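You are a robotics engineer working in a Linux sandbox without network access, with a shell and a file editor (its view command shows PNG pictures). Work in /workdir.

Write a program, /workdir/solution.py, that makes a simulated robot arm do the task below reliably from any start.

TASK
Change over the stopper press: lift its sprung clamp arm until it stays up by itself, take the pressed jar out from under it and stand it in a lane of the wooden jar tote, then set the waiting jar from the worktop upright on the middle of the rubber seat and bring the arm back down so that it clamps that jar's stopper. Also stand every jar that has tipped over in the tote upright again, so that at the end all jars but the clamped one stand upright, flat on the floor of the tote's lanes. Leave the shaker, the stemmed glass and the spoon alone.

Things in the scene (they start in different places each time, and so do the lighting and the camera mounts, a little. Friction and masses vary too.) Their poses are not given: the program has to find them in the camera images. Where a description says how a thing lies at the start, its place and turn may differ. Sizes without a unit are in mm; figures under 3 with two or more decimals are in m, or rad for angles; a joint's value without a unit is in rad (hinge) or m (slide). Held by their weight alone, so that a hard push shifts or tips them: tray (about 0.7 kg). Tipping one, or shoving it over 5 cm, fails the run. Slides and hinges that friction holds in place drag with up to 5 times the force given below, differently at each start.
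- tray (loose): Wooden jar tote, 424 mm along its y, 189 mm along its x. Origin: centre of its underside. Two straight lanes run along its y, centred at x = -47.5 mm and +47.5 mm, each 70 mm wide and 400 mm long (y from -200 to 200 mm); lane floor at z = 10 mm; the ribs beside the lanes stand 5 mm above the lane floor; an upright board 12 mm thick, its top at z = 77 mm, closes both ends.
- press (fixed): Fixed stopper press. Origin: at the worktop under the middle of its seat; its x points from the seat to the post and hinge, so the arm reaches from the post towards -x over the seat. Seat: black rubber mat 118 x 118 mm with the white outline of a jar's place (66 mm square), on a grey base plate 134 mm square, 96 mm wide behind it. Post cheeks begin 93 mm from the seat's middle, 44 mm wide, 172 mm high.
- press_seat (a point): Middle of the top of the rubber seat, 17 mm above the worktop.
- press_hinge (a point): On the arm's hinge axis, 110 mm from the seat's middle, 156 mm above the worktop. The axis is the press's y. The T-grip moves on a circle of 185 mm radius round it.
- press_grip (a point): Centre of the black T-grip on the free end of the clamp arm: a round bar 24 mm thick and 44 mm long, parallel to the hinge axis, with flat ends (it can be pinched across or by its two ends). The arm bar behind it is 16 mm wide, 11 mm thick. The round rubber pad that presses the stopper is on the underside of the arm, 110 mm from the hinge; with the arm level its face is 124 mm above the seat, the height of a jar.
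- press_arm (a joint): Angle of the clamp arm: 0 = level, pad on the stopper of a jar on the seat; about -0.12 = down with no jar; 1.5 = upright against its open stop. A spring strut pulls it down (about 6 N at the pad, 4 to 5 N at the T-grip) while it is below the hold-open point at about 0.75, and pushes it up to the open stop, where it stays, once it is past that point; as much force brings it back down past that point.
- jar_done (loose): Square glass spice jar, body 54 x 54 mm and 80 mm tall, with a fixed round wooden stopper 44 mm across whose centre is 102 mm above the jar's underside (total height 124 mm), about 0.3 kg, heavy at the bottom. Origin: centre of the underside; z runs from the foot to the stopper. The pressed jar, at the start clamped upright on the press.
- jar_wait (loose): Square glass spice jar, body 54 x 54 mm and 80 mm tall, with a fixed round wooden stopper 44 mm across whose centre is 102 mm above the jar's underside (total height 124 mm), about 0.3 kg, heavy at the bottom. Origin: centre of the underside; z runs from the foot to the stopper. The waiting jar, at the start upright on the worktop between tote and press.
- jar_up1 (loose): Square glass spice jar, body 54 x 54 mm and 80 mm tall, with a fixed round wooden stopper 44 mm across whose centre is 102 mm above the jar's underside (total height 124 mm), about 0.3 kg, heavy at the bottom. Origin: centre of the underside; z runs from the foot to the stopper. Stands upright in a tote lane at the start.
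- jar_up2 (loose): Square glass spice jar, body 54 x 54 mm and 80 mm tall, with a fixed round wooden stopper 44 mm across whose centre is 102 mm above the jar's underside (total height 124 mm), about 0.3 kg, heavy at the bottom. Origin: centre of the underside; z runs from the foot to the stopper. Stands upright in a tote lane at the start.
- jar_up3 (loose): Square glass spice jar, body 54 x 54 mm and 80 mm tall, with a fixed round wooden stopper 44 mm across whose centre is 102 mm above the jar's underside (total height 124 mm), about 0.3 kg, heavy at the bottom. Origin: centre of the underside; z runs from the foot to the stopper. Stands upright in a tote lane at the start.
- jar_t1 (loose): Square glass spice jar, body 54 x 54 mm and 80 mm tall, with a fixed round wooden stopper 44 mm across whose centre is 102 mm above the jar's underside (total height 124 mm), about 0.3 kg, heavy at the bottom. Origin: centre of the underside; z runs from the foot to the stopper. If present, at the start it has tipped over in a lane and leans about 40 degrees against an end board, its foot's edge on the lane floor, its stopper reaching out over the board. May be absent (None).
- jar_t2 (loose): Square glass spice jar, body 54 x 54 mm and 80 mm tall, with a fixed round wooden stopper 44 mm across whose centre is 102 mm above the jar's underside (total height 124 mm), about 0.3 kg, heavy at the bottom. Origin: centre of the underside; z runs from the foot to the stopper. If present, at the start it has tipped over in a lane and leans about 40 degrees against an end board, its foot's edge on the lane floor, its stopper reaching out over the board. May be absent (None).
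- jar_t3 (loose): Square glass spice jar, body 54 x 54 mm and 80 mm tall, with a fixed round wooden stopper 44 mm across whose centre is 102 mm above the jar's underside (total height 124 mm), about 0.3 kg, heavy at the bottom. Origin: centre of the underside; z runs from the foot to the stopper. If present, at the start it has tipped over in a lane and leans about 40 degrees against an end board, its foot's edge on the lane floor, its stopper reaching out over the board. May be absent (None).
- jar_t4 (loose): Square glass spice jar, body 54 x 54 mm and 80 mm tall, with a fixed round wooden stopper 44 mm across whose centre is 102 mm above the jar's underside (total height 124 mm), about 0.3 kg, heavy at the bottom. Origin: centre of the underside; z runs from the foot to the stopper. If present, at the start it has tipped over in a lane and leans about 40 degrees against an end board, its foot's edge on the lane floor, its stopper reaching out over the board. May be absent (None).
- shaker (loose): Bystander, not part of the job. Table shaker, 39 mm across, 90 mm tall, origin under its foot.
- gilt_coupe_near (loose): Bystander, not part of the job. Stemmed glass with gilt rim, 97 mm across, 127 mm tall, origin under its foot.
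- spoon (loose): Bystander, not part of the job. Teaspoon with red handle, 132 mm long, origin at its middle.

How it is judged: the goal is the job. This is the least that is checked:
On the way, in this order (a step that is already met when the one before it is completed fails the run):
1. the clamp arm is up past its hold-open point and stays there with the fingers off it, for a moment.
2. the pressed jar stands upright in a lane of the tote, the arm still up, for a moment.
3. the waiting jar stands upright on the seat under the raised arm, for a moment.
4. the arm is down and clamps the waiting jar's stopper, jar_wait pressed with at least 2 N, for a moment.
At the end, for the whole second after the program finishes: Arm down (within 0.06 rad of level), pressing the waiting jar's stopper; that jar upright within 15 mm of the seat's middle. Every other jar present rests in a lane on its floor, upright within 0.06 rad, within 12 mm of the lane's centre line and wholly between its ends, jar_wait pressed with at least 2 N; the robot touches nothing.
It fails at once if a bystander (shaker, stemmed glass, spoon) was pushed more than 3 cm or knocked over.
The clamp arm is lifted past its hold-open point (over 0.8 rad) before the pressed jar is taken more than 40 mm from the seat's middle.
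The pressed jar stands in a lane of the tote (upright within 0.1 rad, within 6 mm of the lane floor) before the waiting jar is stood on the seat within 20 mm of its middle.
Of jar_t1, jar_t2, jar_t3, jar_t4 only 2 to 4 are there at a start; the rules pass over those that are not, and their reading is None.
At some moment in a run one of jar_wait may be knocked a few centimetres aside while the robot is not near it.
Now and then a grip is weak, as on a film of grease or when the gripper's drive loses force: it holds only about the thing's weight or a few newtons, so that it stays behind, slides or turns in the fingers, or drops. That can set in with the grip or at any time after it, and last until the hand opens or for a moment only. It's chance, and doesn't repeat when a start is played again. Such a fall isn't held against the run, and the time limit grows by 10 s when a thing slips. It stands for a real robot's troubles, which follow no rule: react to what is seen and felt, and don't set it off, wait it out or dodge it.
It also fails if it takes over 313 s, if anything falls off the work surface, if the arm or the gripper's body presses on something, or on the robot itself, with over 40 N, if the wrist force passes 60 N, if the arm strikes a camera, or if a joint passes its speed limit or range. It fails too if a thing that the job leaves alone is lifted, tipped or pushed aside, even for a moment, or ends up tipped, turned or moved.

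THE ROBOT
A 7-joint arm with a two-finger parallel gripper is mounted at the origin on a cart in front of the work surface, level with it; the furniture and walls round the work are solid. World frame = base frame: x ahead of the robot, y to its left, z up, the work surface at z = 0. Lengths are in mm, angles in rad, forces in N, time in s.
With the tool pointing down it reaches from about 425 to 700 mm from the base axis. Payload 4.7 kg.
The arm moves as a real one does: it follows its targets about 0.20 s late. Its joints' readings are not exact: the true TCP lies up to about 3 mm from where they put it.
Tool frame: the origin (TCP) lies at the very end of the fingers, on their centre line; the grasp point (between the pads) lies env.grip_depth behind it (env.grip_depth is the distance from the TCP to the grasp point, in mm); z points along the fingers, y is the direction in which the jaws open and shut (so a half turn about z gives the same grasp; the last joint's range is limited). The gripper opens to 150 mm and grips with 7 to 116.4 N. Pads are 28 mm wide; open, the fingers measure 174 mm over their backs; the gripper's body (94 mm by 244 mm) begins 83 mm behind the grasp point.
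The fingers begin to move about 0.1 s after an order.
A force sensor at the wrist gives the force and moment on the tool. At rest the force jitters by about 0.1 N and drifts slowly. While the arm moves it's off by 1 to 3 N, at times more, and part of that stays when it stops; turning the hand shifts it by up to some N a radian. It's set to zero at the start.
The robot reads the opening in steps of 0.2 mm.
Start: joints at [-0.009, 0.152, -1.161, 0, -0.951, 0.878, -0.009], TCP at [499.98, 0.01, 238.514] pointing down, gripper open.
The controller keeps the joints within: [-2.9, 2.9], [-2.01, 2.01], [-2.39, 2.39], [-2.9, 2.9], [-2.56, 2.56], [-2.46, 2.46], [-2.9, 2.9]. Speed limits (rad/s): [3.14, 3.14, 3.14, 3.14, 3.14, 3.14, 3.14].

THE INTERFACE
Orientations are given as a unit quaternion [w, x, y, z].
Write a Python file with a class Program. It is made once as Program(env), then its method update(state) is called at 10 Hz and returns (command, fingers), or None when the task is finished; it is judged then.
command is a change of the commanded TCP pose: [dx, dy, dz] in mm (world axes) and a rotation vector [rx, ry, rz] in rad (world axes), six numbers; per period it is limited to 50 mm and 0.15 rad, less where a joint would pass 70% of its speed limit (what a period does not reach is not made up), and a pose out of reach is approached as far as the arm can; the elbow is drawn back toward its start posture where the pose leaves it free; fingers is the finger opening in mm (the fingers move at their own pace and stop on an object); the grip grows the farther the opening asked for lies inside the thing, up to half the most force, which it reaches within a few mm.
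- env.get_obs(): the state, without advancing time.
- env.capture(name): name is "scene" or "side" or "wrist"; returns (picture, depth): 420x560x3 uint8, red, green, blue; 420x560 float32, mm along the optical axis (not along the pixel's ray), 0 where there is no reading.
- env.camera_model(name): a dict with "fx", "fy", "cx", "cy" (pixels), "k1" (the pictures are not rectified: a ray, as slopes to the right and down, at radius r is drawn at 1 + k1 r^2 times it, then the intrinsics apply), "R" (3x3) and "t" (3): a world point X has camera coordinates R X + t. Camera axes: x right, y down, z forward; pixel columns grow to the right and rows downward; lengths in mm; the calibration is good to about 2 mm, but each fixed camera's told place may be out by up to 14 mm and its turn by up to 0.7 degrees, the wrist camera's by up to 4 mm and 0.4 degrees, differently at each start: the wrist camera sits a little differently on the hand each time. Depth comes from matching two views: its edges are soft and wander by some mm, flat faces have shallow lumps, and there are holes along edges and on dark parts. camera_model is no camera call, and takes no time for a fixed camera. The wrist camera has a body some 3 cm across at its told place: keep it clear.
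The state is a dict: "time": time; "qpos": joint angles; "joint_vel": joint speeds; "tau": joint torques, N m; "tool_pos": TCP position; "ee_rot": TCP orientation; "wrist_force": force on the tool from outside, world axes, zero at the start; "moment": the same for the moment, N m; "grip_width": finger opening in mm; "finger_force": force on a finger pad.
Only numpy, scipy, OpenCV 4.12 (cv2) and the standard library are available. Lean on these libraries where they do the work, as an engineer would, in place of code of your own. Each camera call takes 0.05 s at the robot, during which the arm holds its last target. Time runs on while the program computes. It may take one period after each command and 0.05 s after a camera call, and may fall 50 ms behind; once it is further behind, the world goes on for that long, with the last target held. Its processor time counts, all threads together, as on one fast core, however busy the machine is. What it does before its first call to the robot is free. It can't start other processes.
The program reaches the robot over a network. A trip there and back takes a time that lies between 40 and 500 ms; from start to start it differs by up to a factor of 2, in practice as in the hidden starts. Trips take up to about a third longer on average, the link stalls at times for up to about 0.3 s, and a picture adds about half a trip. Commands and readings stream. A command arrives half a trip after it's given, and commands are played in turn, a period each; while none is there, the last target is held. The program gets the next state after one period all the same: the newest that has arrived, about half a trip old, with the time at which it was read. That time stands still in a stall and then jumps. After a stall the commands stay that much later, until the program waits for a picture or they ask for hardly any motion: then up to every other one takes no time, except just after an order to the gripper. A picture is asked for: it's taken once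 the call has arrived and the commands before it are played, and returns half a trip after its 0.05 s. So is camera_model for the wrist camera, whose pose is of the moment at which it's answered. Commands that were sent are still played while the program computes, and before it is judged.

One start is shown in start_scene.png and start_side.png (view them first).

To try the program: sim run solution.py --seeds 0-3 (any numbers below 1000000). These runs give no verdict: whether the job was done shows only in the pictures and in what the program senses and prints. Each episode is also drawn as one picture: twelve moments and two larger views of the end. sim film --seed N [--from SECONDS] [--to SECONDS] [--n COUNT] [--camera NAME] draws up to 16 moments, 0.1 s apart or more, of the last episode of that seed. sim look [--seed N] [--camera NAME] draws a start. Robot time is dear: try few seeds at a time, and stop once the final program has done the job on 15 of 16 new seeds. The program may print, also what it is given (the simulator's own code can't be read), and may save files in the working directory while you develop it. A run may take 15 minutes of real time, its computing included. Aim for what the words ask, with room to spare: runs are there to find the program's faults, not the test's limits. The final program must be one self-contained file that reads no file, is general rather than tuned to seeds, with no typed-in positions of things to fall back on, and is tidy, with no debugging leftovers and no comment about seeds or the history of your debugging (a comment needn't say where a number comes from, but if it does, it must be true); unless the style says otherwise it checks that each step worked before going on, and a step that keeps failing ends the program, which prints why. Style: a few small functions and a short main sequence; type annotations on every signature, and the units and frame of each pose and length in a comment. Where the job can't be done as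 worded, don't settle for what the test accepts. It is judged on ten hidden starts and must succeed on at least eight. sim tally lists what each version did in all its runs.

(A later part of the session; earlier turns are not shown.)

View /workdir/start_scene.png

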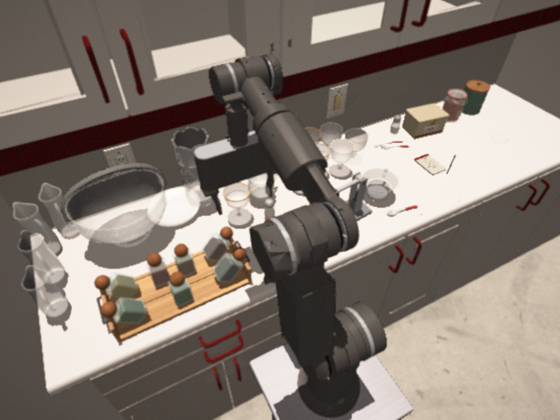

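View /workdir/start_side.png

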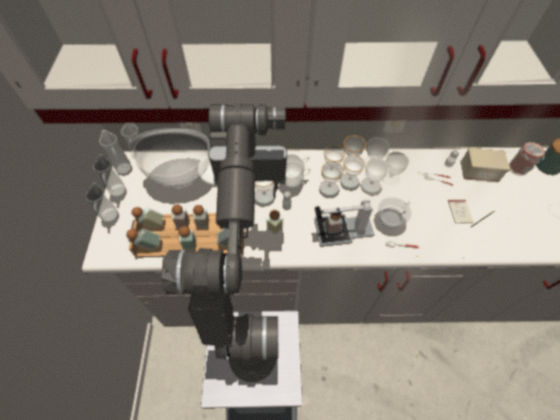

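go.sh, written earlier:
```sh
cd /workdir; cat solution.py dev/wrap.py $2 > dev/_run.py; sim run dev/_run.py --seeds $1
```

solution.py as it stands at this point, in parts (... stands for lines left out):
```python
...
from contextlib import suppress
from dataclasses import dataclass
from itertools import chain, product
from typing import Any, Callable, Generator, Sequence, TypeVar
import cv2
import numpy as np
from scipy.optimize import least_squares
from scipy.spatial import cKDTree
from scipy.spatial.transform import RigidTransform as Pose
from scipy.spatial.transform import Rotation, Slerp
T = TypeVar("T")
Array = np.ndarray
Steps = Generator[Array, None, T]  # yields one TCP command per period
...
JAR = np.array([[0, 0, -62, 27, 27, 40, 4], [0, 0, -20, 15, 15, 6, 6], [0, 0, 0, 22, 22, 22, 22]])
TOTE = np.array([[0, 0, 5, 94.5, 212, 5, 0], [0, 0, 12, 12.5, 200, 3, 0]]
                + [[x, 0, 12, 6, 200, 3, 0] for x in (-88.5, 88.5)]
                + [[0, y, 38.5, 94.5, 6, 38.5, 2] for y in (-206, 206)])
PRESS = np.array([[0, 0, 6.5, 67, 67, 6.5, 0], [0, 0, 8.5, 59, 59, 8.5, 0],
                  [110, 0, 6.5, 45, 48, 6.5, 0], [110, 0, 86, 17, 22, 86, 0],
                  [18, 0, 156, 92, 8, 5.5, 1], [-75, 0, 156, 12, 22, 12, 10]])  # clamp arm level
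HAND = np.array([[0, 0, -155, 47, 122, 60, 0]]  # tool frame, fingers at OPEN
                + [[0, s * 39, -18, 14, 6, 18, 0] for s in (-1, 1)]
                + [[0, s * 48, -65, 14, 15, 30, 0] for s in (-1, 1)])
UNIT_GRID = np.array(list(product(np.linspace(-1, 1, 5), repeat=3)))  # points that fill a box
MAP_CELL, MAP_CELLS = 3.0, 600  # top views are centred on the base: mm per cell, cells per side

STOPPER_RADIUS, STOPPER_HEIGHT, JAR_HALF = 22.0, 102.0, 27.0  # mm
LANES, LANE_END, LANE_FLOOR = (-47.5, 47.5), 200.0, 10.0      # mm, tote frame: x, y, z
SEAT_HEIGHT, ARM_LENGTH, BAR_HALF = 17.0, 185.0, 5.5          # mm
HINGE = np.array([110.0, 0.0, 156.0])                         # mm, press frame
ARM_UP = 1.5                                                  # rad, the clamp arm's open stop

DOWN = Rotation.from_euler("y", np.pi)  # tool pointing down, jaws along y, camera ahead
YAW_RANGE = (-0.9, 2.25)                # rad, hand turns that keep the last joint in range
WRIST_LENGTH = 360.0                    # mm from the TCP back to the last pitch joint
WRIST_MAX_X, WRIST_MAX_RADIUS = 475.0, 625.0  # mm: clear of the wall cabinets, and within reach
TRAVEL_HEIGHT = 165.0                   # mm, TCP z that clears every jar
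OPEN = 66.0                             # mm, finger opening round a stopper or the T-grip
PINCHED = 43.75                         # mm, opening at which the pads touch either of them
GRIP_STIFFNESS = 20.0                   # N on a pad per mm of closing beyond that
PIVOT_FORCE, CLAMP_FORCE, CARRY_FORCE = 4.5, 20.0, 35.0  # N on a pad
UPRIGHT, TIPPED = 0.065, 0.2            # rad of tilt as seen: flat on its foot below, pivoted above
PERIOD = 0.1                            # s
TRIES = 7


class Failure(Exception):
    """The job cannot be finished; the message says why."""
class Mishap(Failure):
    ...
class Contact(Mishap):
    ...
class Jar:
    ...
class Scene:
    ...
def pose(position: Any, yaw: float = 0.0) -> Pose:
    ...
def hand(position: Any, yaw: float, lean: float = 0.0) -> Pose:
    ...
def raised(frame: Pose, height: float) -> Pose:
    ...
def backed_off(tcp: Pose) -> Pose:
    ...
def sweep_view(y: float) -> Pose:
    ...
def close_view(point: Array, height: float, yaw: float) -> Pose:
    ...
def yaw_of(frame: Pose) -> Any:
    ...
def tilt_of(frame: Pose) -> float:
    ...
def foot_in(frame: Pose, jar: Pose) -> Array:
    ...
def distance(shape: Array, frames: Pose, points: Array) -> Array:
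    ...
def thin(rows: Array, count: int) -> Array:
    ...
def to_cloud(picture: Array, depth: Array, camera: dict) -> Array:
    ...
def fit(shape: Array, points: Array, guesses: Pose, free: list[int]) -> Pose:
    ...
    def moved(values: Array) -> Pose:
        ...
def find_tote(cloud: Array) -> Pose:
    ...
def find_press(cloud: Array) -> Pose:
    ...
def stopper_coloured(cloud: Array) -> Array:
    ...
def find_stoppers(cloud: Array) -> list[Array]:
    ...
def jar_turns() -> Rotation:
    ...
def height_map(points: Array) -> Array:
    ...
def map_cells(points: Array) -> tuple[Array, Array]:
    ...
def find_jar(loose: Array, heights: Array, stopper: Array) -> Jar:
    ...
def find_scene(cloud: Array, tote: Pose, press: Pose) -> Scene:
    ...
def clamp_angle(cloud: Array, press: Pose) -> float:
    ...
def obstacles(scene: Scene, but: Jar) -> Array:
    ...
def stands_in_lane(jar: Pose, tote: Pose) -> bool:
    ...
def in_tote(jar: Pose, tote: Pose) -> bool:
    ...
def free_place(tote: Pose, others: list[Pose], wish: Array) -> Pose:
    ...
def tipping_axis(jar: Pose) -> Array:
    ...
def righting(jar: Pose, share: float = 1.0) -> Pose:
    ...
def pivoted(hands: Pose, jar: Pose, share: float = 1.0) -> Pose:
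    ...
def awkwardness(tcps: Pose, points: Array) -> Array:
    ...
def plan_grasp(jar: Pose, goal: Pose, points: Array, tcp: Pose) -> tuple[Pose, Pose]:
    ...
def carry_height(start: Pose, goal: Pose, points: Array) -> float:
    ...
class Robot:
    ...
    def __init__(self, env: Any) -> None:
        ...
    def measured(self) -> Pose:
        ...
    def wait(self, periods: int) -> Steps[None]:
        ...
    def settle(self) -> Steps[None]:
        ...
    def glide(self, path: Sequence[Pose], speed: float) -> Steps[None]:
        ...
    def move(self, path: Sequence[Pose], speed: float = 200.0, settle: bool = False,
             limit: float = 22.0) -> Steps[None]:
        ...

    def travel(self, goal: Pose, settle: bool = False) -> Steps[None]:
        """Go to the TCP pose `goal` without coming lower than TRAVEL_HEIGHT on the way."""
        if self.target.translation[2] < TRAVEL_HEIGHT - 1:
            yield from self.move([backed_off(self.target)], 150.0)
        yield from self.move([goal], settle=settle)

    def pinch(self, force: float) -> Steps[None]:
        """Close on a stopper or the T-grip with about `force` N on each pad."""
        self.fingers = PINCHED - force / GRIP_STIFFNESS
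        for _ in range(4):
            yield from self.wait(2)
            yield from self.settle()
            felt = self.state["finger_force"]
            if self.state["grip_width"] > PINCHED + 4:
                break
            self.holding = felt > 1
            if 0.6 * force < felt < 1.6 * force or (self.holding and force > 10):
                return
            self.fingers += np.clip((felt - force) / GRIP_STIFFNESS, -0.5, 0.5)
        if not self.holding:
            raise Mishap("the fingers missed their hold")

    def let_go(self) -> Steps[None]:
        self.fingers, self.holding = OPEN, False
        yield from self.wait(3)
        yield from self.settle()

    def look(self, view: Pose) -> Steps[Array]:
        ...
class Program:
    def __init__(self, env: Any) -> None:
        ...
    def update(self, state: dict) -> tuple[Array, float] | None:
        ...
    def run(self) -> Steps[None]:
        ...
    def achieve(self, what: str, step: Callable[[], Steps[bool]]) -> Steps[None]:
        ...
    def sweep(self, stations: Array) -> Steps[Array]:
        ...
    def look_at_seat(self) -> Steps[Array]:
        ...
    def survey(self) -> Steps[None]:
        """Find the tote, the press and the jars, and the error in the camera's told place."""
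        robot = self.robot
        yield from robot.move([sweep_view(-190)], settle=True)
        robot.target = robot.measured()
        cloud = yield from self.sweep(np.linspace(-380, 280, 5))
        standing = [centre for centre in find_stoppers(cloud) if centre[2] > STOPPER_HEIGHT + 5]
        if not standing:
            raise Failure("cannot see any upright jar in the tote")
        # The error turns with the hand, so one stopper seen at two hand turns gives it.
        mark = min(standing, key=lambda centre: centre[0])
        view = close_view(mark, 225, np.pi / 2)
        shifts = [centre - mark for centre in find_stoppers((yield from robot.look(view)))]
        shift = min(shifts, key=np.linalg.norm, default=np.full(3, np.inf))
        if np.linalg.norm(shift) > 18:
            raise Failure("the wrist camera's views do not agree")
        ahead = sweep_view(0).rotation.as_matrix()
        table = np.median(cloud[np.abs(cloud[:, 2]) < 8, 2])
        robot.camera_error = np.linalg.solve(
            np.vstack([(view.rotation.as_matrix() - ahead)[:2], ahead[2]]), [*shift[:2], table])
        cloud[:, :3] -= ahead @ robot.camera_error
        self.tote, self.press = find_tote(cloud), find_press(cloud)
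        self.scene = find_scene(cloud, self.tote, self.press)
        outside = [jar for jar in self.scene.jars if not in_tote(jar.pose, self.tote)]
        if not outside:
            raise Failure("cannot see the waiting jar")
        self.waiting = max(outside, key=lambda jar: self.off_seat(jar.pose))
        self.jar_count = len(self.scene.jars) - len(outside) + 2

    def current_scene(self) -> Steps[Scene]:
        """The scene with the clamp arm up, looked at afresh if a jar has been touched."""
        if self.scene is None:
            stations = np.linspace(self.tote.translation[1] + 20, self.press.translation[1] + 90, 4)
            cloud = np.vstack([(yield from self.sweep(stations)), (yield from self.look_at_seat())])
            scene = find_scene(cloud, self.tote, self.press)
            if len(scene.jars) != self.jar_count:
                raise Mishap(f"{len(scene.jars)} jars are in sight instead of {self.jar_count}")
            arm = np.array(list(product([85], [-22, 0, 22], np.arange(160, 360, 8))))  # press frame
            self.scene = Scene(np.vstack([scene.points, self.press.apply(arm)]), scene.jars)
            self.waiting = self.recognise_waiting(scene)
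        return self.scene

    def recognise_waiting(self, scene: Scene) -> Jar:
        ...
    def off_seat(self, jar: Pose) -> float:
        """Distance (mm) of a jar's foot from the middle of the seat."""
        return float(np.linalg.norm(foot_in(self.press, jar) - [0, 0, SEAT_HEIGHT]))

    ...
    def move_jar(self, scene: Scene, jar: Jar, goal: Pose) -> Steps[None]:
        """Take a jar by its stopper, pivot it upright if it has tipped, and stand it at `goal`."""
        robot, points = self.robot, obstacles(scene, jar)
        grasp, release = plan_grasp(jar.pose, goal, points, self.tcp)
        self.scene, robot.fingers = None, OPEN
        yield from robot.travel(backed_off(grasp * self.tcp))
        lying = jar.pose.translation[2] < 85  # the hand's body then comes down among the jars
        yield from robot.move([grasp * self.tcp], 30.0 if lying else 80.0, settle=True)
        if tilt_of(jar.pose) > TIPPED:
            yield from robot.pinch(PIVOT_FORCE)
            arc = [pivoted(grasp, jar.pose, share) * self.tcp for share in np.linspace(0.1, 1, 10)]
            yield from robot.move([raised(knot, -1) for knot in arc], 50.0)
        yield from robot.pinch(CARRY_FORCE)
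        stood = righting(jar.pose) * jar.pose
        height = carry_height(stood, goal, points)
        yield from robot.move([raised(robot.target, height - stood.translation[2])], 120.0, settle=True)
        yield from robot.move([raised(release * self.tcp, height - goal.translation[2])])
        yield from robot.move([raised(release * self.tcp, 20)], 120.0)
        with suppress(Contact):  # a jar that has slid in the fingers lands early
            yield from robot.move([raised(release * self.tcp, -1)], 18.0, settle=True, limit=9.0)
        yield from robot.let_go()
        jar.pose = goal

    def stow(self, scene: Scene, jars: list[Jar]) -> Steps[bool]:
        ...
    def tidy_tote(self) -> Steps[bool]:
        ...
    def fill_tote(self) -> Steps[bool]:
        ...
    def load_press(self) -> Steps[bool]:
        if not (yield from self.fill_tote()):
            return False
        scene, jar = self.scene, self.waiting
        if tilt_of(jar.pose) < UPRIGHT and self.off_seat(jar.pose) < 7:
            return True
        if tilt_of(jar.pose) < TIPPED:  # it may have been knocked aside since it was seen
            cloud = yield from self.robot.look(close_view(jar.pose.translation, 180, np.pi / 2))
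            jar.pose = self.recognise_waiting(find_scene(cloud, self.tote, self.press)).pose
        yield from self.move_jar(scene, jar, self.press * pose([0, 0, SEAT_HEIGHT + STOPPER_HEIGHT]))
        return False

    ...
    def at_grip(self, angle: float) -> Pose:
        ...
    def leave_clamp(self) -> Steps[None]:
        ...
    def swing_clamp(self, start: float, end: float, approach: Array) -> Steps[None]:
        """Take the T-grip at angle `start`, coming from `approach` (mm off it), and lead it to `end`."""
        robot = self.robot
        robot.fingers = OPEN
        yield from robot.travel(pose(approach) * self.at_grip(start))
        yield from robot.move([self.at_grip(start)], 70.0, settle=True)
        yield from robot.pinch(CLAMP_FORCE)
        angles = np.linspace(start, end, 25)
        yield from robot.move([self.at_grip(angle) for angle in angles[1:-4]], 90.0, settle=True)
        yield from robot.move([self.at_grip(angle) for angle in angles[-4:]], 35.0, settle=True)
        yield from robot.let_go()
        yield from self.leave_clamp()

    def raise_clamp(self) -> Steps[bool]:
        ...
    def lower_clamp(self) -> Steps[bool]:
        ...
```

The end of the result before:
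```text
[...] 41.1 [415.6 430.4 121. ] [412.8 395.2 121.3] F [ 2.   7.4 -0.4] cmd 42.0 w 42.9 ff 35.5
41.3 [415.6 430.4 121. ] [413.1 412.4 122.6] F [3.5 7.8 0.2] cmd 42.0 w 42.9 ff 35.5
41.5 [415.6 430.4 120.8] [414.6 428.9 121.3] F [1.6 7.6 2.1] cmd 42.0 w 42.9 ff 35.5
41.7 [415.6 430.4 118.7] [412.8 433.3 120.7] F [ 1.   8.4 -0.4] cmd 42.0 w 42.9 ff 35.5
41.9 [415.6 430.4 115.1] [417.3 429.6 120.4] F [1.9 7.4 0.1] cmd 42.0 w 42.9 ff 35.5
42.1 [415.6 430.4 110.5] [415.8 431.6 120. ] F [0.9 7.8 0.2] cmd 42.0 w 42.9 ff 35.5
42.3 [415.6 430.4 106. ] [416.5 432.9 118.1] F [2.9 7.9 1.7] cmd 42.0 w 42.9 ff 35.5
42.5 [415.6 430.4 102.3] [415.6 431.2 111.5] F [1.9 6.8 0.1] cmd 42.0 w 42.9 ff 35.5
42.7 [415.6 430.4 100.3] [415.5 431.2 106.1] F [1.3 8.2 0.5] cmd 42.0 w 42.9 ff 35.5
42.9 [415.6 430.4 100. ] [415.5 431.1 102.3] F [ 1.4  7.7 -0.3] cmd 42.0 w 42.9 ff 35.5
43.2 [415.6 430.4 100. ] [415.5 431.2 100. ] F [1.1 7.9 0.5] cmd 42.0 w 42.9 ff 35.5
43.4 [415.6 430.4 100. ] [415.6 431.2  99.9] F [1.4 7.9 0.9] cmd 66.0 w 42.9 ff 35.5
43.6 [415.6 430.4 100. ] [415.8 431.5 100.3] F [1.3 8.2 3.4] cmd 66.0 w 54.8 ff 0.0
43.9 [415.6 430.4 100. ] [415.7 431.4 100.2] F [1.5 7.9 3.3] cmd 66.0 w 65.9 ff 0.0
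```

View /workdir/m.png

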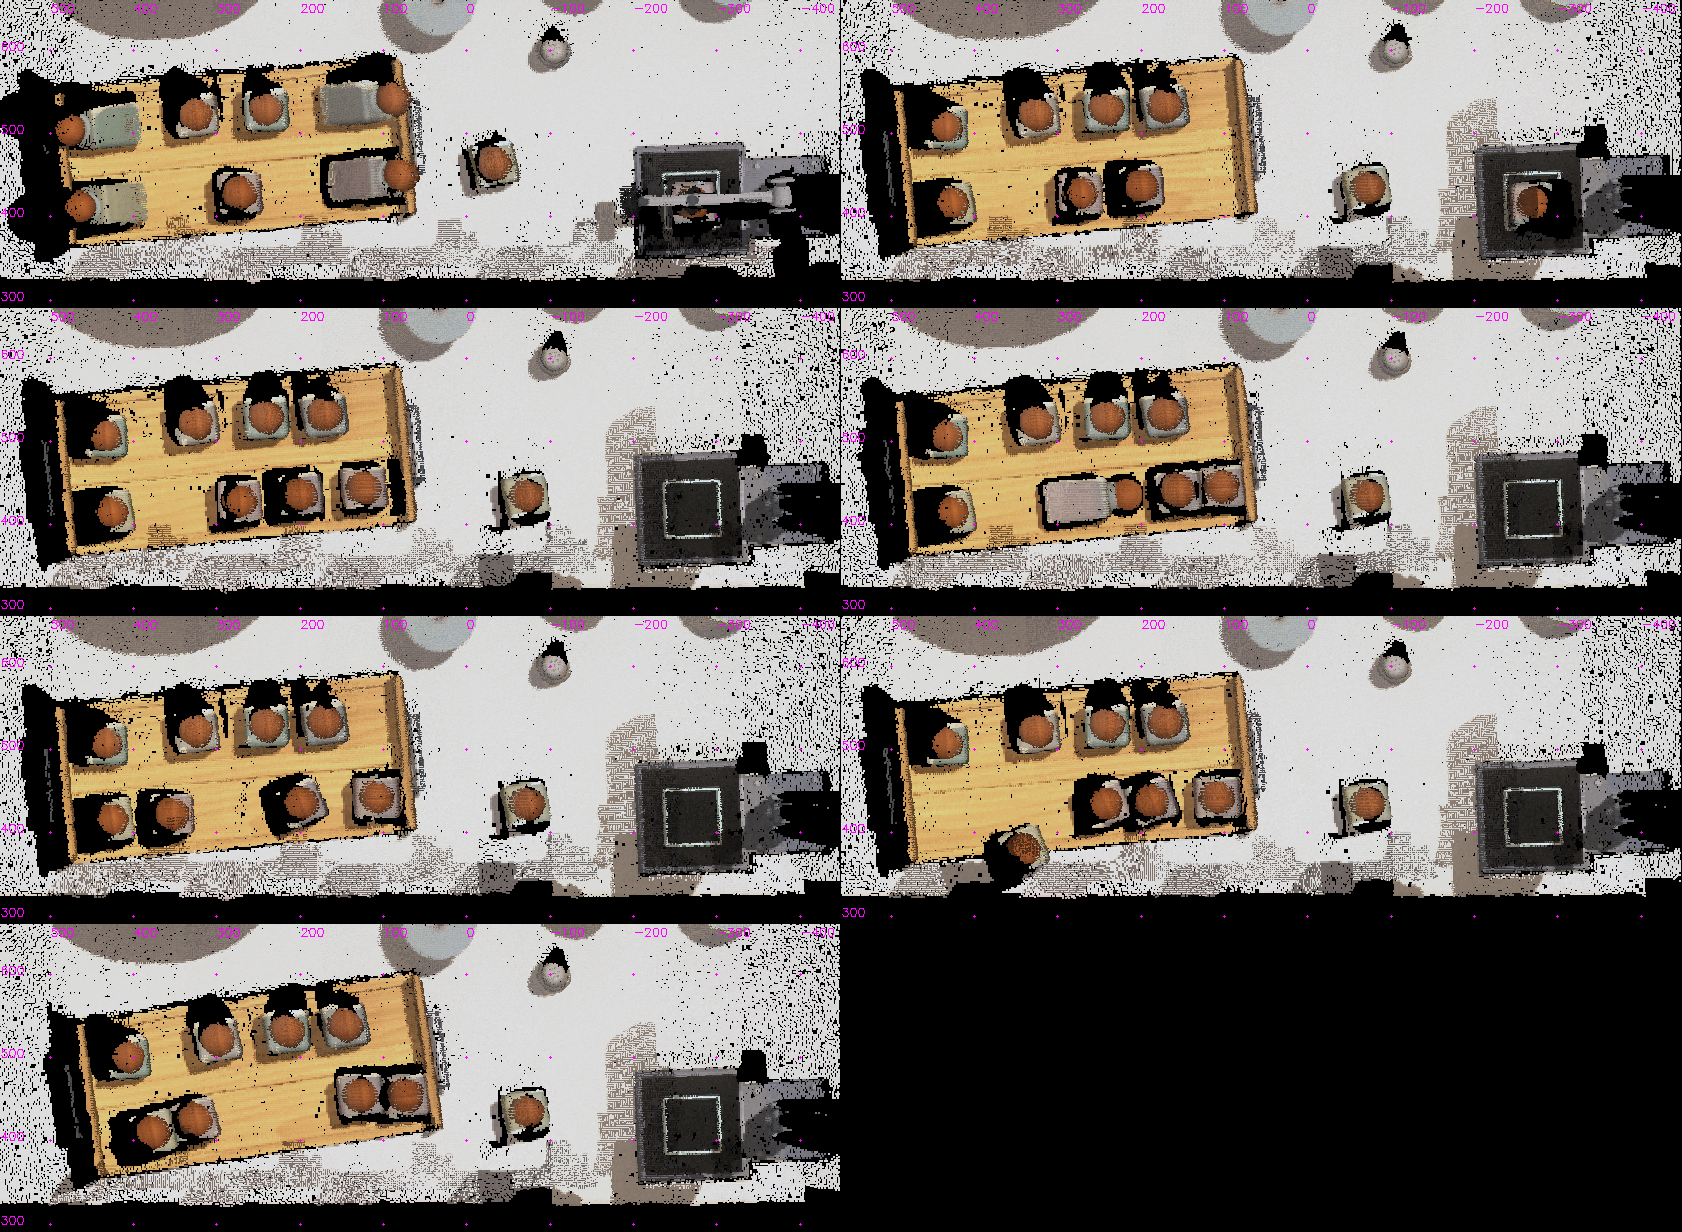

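```bash
cd /workdir; rm dev/r_215633899.pkl.bak 2>/dev/null; python3 - <<'E'
s=open('solution.py').read()
def rep(a,b):
    global s
    assert s.count(a)==1,(a,s.count(a));s=s.replace(a,b)
rep("[[0, s * 48, -65, 14, 15, 30, 0]","[[0, s * 43, -65, 14, 10, 30, 0]")
rep("            scene = find_scene(cloud, self.tote, self.press)\n            if len","            self.tote = find_tote(cloud)\n            scene = find_scene(cloud, self.tote, self.press)\n            if len")
a=s.index('    def pinch(');b=s.index('    def let_go(')
s=s[:a]+'''    def pinch(self, opening: float) -> Steps[None]:
        """Close on a stopper or the T-grip; the smaller the `opening` (mm), the firmer the grip."""
        for extra in (0.0, 0.3, 0.6):
            self.fingers = opening - extra
            yield from self.wait(3)
            yield from self.settle()
            if self.state["grip_width"] > 48:
                break
            if self.state["finger_force"] > 2:
                self.holding = True
                return
        raise Mishap("the fingers missed their hold")

'''+s[b:]
a=s.index('PINCHED = ');b=s.index('UPRIGHT, TIPPED')
s=s[:a]+'''PIVOT_GRIP, CARRY_GRIP = 43.5, 42.0     # mm, openings that press a stopper with about 4 and 35 N
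CLAMP_GRIP = 43.3                       # mm, opening that holds the T-grip and lets it turn
'''+s[b:]
s=s.replace('PIVOT_FORCE','PIVOT_GRIP').replace('CARRY_FORCE','CARRY_GRIP').replace('CLAMP_FORCE','CLAMP_GRIP')
rep('''        """Distance (mm) of a jar's foot from the middle of the seat."""
        return float(np.linalg.norm(foot_in(self.press, jar) - [0, 0, SEAT_HEIGHT]))''','''        """Distance (mm) of a jar's stopper from its place over the middle of the seat."""
        return float(np.linalg.norm(self.press.inv().apply(jar.translation) - ON_SEAT))''')
rep("self.press * pose([0, 0, SEAT_HEIGHT + STOPPER_HEIGHT])","self.press * pose(ON_SEAT)")
rep("ARM_UP = 1.5 ","ON_SEAT = np.array([0.0, 0.0, SEAT_HEIGHT + STOPPER_HEIGHT])  # mm, press frame: a seated jar's stopper\nARM_UP = 1.5 ")
rep("if tilt_of(jar.pose) < UPRIGHT and self.off_seat(jar.pose) < 7:","if tilt_of(jar.pose) < TIPPED and self.off_seat(jar.pose) < 6:")
open('solution.py','w').write(s)
E
cat >> dev/wrap.py <<'E'
_pin=Robot.pinch
def _p(s,o):
    try: yield from _pin(s,o)
    finally: print(f"     pinch {s.fingers:.1f} w {s.state['grip_width']:.1f} ff {s.state['finger_force']:.1f}",end='\n' if o!=PIVOT_GRIP else '')
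Robot.pinch=_p
E
sh dev/go.sh 1-3
```

```text
seed 1: ran (154.92 s, 1.11 s of it while the program computed)
  peaks (forces smoothed over 0.04 s; joint_speed as a share of its limit): {'wrist_N': 16.82, 'joint_speed': 0.47}
  printed:
    /workdir/dev/r_215998070.pkl
      [15] scene T(50,-124,29|0.83) P(-239,56,-0|0.01) T(50,-42,9|0.01) T(-45,-123,29|0.83) T(53,43,9|0.02) T(-51,-0,10|0.03) T(49,121,28|0.83) T(-53,125,27|0.73)
      cam [ 2.9  3.3 -0.2] tote [476.9 281.7   0.5] yaw 0.09 z [0. 0. 1.] press [ 4.194e+02 -2.715e+02  3.000e-01] yaw -1.53 z [0. 0. 1.]
      [19] clamp 0.004
         pinch 43.3 w 44.0 ff 28.0
      [31] clamp 1.500
      [31] jar tilt 0.73 grasp [412.1 468.8 103.7] yaw 1.58 z [-0.  0. -1.] -> [415.  430.5 112.5] yaw 1.62 z [ 0.  0. -1.] clr 14.0 23.0 h 31 cpu 0.02
         pinch 43.5 w 43.6 ff 4.1     pinch 42.0 w 42.9 ff 35.5
      [44] jar tilt 0.83 grasp [505.3 480.8  98.1] yaw 1.65 z [ 0.17  0.22 -0.96] -> [509.8 437.5 112.5] yaw 1.50 z [ 0.11  0.2  -0.97] clr 3.0 21.0 h 31 cpu 0.02
         pinch 43.5 w 43.6 ff 4.1     pinch 42.0 w 42.9 ff 35.6
      [56] jar tilt 0.83 grasp [450.4  80.   98.8] yaw 1.67 z [ 0.02 -0.2  -0.98] -> [436.8 201.6 112.5] yaw 1.68 z [ 0.02 -0.2  -0.98] clr 9.0 27.0 h 31 cpu 0.02
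         pinch 43.5 w 43.6 ff 4.1     pinch 42.0 w 42.9 ff 35.5
      [68] jar tilt 0.83 grasp [543.5  88.4  98. ] yaw 1.72 z [ 0.22 -0.37 -0.9 ] -> [535.1 170.7 112.5] yaw 1.84 z [ 0.16 -0.36 -0.92] clr 2.0 26.0 h 31 cpu 0.02
         pinch 43.5 w 43.6 ff 4.1     pinch 42.0 w 43.1 ff 22.0
      [92] scene T(49,-112,9|0.02) T(52,-41,9|0.02) T(-50,-74,10|0.01) T(53,43,9|0.02) P(-197,20,0|0.04) T(-49,155,9|0.01) P(2,-7,18|0.04) T(-50,-1,10|0.01) T(46,153,9|0.01)
      [92] jar tilt 0.04 grasp [ 415.8 -270.8  119.9] yaw 1.57 z [ 0.  0. -1.] -> [444.  122.6 112.5] yaw 1.64 z [-0.  0. -1.] clr 38.0 26.0 h 145 cpu 0.09
         pinch 42.0 w 42.9 ff 35.5
      [116] scene T(49,-112,9|0.02) T(51,-41,9|0.02) T(-49,-151,10|0.03) T(-50,-73,10|0.02) T(52,43,9|0.01) P(-196,23,0|0.03) T(-49,154,9|0.00) T(-51,-2,10|0.01) T(46,153,9|0.01)
      [118] scene P(-196,20,1|0.04)
      [118] jar tilt 0.04 grasp [434.  -71.5 102.8] yaw 1.57 z [ 0.  0. -1.] -> [ 419.4 -271.5  119.3] yaw 1.40 z [ 0.  0. -1.] clr 105.0 32.0 h 37 cpu 0.04
         pinch 42.0 w 42.9 ff 35.5
      [140] scene T(48,-112,9|0.02) T(51,-41,9|0.02) T(-48,-152,10|0.02) T(52,43,9|0.02) T(-50,-74,10|0.01) T(-49,154,9|0.01) T(-51,-1,10|0.01) P(1,-4,17|0.03) T(44,154,9|0.02)
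      [142] clamp 1.500
         pinch 43.3 w 44.0 ff 27.3
      [153] clamp 0.002
    done
seed 2: stopped at 93.63 s: the arm or the gripper's body pressed on something with over 40 N (arm wrist2 on wall_cab_mid_c10) (93.63 s, 0.82 s of it while the program computed)
  peaks (forces smoothed over 0.04 s; joint_speed as a share of its limit): {'wrist_N': 10.72, 'joint_speed': 0.46}
  printed:
    /workdir/dev/r_215997740.pkl
      [16] scene P(-143,46,-0|0.01) T(50,-39,9|0.03) T(48,46,9|0.02) T(-47,3,10|0.03) T(-48,121,29|0.83) T(50,125,27|0.75)
      cam [4.1 0.  1.9] tote [464.1 159.5   0.6] yaw -0.08 z [0. 0. 1.] press [ 447.6 -256.5    0.5] yaw -1.68 z [0. 0. 1.]
      [19] clamp 0.002
         pinch 43.3 w 44.0 ff 29.0
      [32] clamp 1.500
      [32] jar tilt 0.75 grasp [528.3 348.5 102.8] yaw 1.48 z [ 0.21  0.18 -0.96] -> [524.4 308.9 112.6] yaw 1.32 z [ 0.16  0.17 -0.97] clr 6.0 25.0 h 31 cpu 0.02
         pinch 43.5 w 43.6 ff 4.2     pinch 42.0 w 42.9 ff 35.6
      [46] jar tilt 0.83 grasp [429.8 358.9  98.3] yaw 1.53 z [ 0.  0. -1.] -> [429.5 314.9 112.6] yaw 1.50 z [ 0. -0. -1.] clr 9.0 25.0 h 31 cpu 0.01
         pinch 43.5 w 43.6 ff 4.1     pinch 42.0 w 42.9 ff 35.5
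      [69] scene P(-120,90,-0|0.04) T(49,-36,10|0.03) T(50,48,9|0.04) T(-47,6,10|0.04) P(-1,1,17|0.01) T(-51,154,9|0.02) T(49,153,9|0.03)
      [69] jar tilt 0.01 grasp [ 449.5 -254.4  119.7] yaw 1.57 z [ 0.1  0.  -1. ] -> [4.987e+02 1.000e-01 1.126e+02] yaw 1.66 z [ 0.1   0.01 -1.  ] clr 37.0 32.0 h 100 cpu 0.10
         pinch 42.0 w 42.9 ff 35.6
      [92] scene P(-121,91,-0|0.04) T(50,-154,10|0.02) T(49,-37,10|0.03) T(49,47,9|0.03) T(-47,5,10|0.03) T(48,155,9|0.02) T(-54,154,10|0.04)
seed 3: ran (144.85 s, 1.08 s of it while the program computed)
  peaks (forces smoothed over 0.04 s; joint_speed as a share of its limit): {'wrist_N': 15.23, 'joint_speed': 0.52}
  printed:
    /workdir/dev/r_215997888.pkl
      [16] scene T(47,-35,9|0.01) T(53,-126,27|0.76) T(52,41,8|0.02) T(-51,2,10|0.03) T(50,124,27|0.74) P(-134,1,-0|0.03) T(-51,124,28|0.74)
      cam [ 1.2  0.3 -1.5] tote [478.2 179.2   1.1] yaw 0.02 z [0. 0. 1.] press [ 420.4 -238.7    0.7] yaw -1.64 z [0. 0. 1.]
      [19] clamp 0.000
         pinch 43.3 w 44.0 ff 27.8
      [31] clamp 1.500
      [31] jar tilt 0.74 grasp [522.3 372.6 103.2] yaw 1.59 z [ 0.19  0.21 -0.96] -> [523.  334.  113.1] yaw 1.45 z [ 0.14  0.19 -0.97] clr 7.0 25.0 h 31 cpu 0.02
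         pinch 43.5 w 43.6 ff 4.2     pinch 42.0 w 42.9 ff 35.6
      [45] jar tilt 0.74 grasp [425.9 371.  103.9] yaw 1.56 z [ 0.  0. -1.] -> [428.  332.3 113.1] yaw 1.56 z [ 0.  0. -1.] clr 13.0 25.0 h 31 cpu 0.02
         pinch 43.5 w 43.6 ff 4.1     pinch 42.0 w 42.9 ff 35.5
      [56] jar tilt 0.76 grasp [533.1 -16.4 101.8] yaw 1.65 z [ 0.2  -0.38 -0.9 ] -> [527.6  72.  113.1] yaw 1.78 z [ 0.15 -0.37 -0.92] clr 5.0 33.0 h 31 cpu 0.02
         pinch 43.5 w 43.6 ff 4.1     pinch 42.0 w 42.9 ff 35.6
      [80] scene T(46,-106,9|0.02) T(46,-33,9|0.01) T(52,43,9|0.02) P(-126,-45,0|0.01) T(47,156,9|0.02) T(-50,4,10|0.03) P(3,-6,17|0.03) T(-51,155,10|0.02)
      [80] jar tilt 0.03 grasp [ 416.9 -241.2  119.4] yaw 1.57 z [ 0.  0. -1.] -> [433.6  22.2 112.6] yaw 1.61 z [-0.  0. -1.] clr 34.0 26.0 h 145 cpu 0.08
         pinch 42.0 w 42.9 ff 35.5
      [104] scene T(46,-105,9|0.02) T(52,42,9|0.02) T(46,-33,9|0.01) T(-48,-151,9|0.02) T(-50,5,10|0.03) P(-126,-45,0|0.01) T(45,157,9|0.01) T(-49,155,10|0.01)
      [107] scene P(-124,-47,0|0.04)
      [107] jar tilt 0.04 grasp [ 384.3 -108.9  102.9] yaw 2.09 z [-0.  0. -1.] -> [ 420.4 -238.7  119.7] yaw 1.49 z [ 0.  0. -1.] clr 44.0 38.0 h 38 cpu 0.04
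         pinch 42.0 w 42.9 ff 35.5
      [129] scene T(47,-105,9|0.02) T(46,-33,9|0.01) T(-49,-150,9|0.03) T(52,43,9|0.02) T(-50,5,10|0.04) P(0,-4,17|0.03) T(-52,155,10|0.03) T(45,157,9|0.02)
      [130] clamp 1.500
         pinch 43.3 w 44.0 ff 28.0
      [143] clamp -0.000
    done
seed 1 drawn, picture: /workdir/pics/film_13_1.png
seed 2 drawn, picture: /workdir/pics/film_13_2.png
seed 3 drawn, picture: /workdir/pics/film_13_3.png
3 run
```

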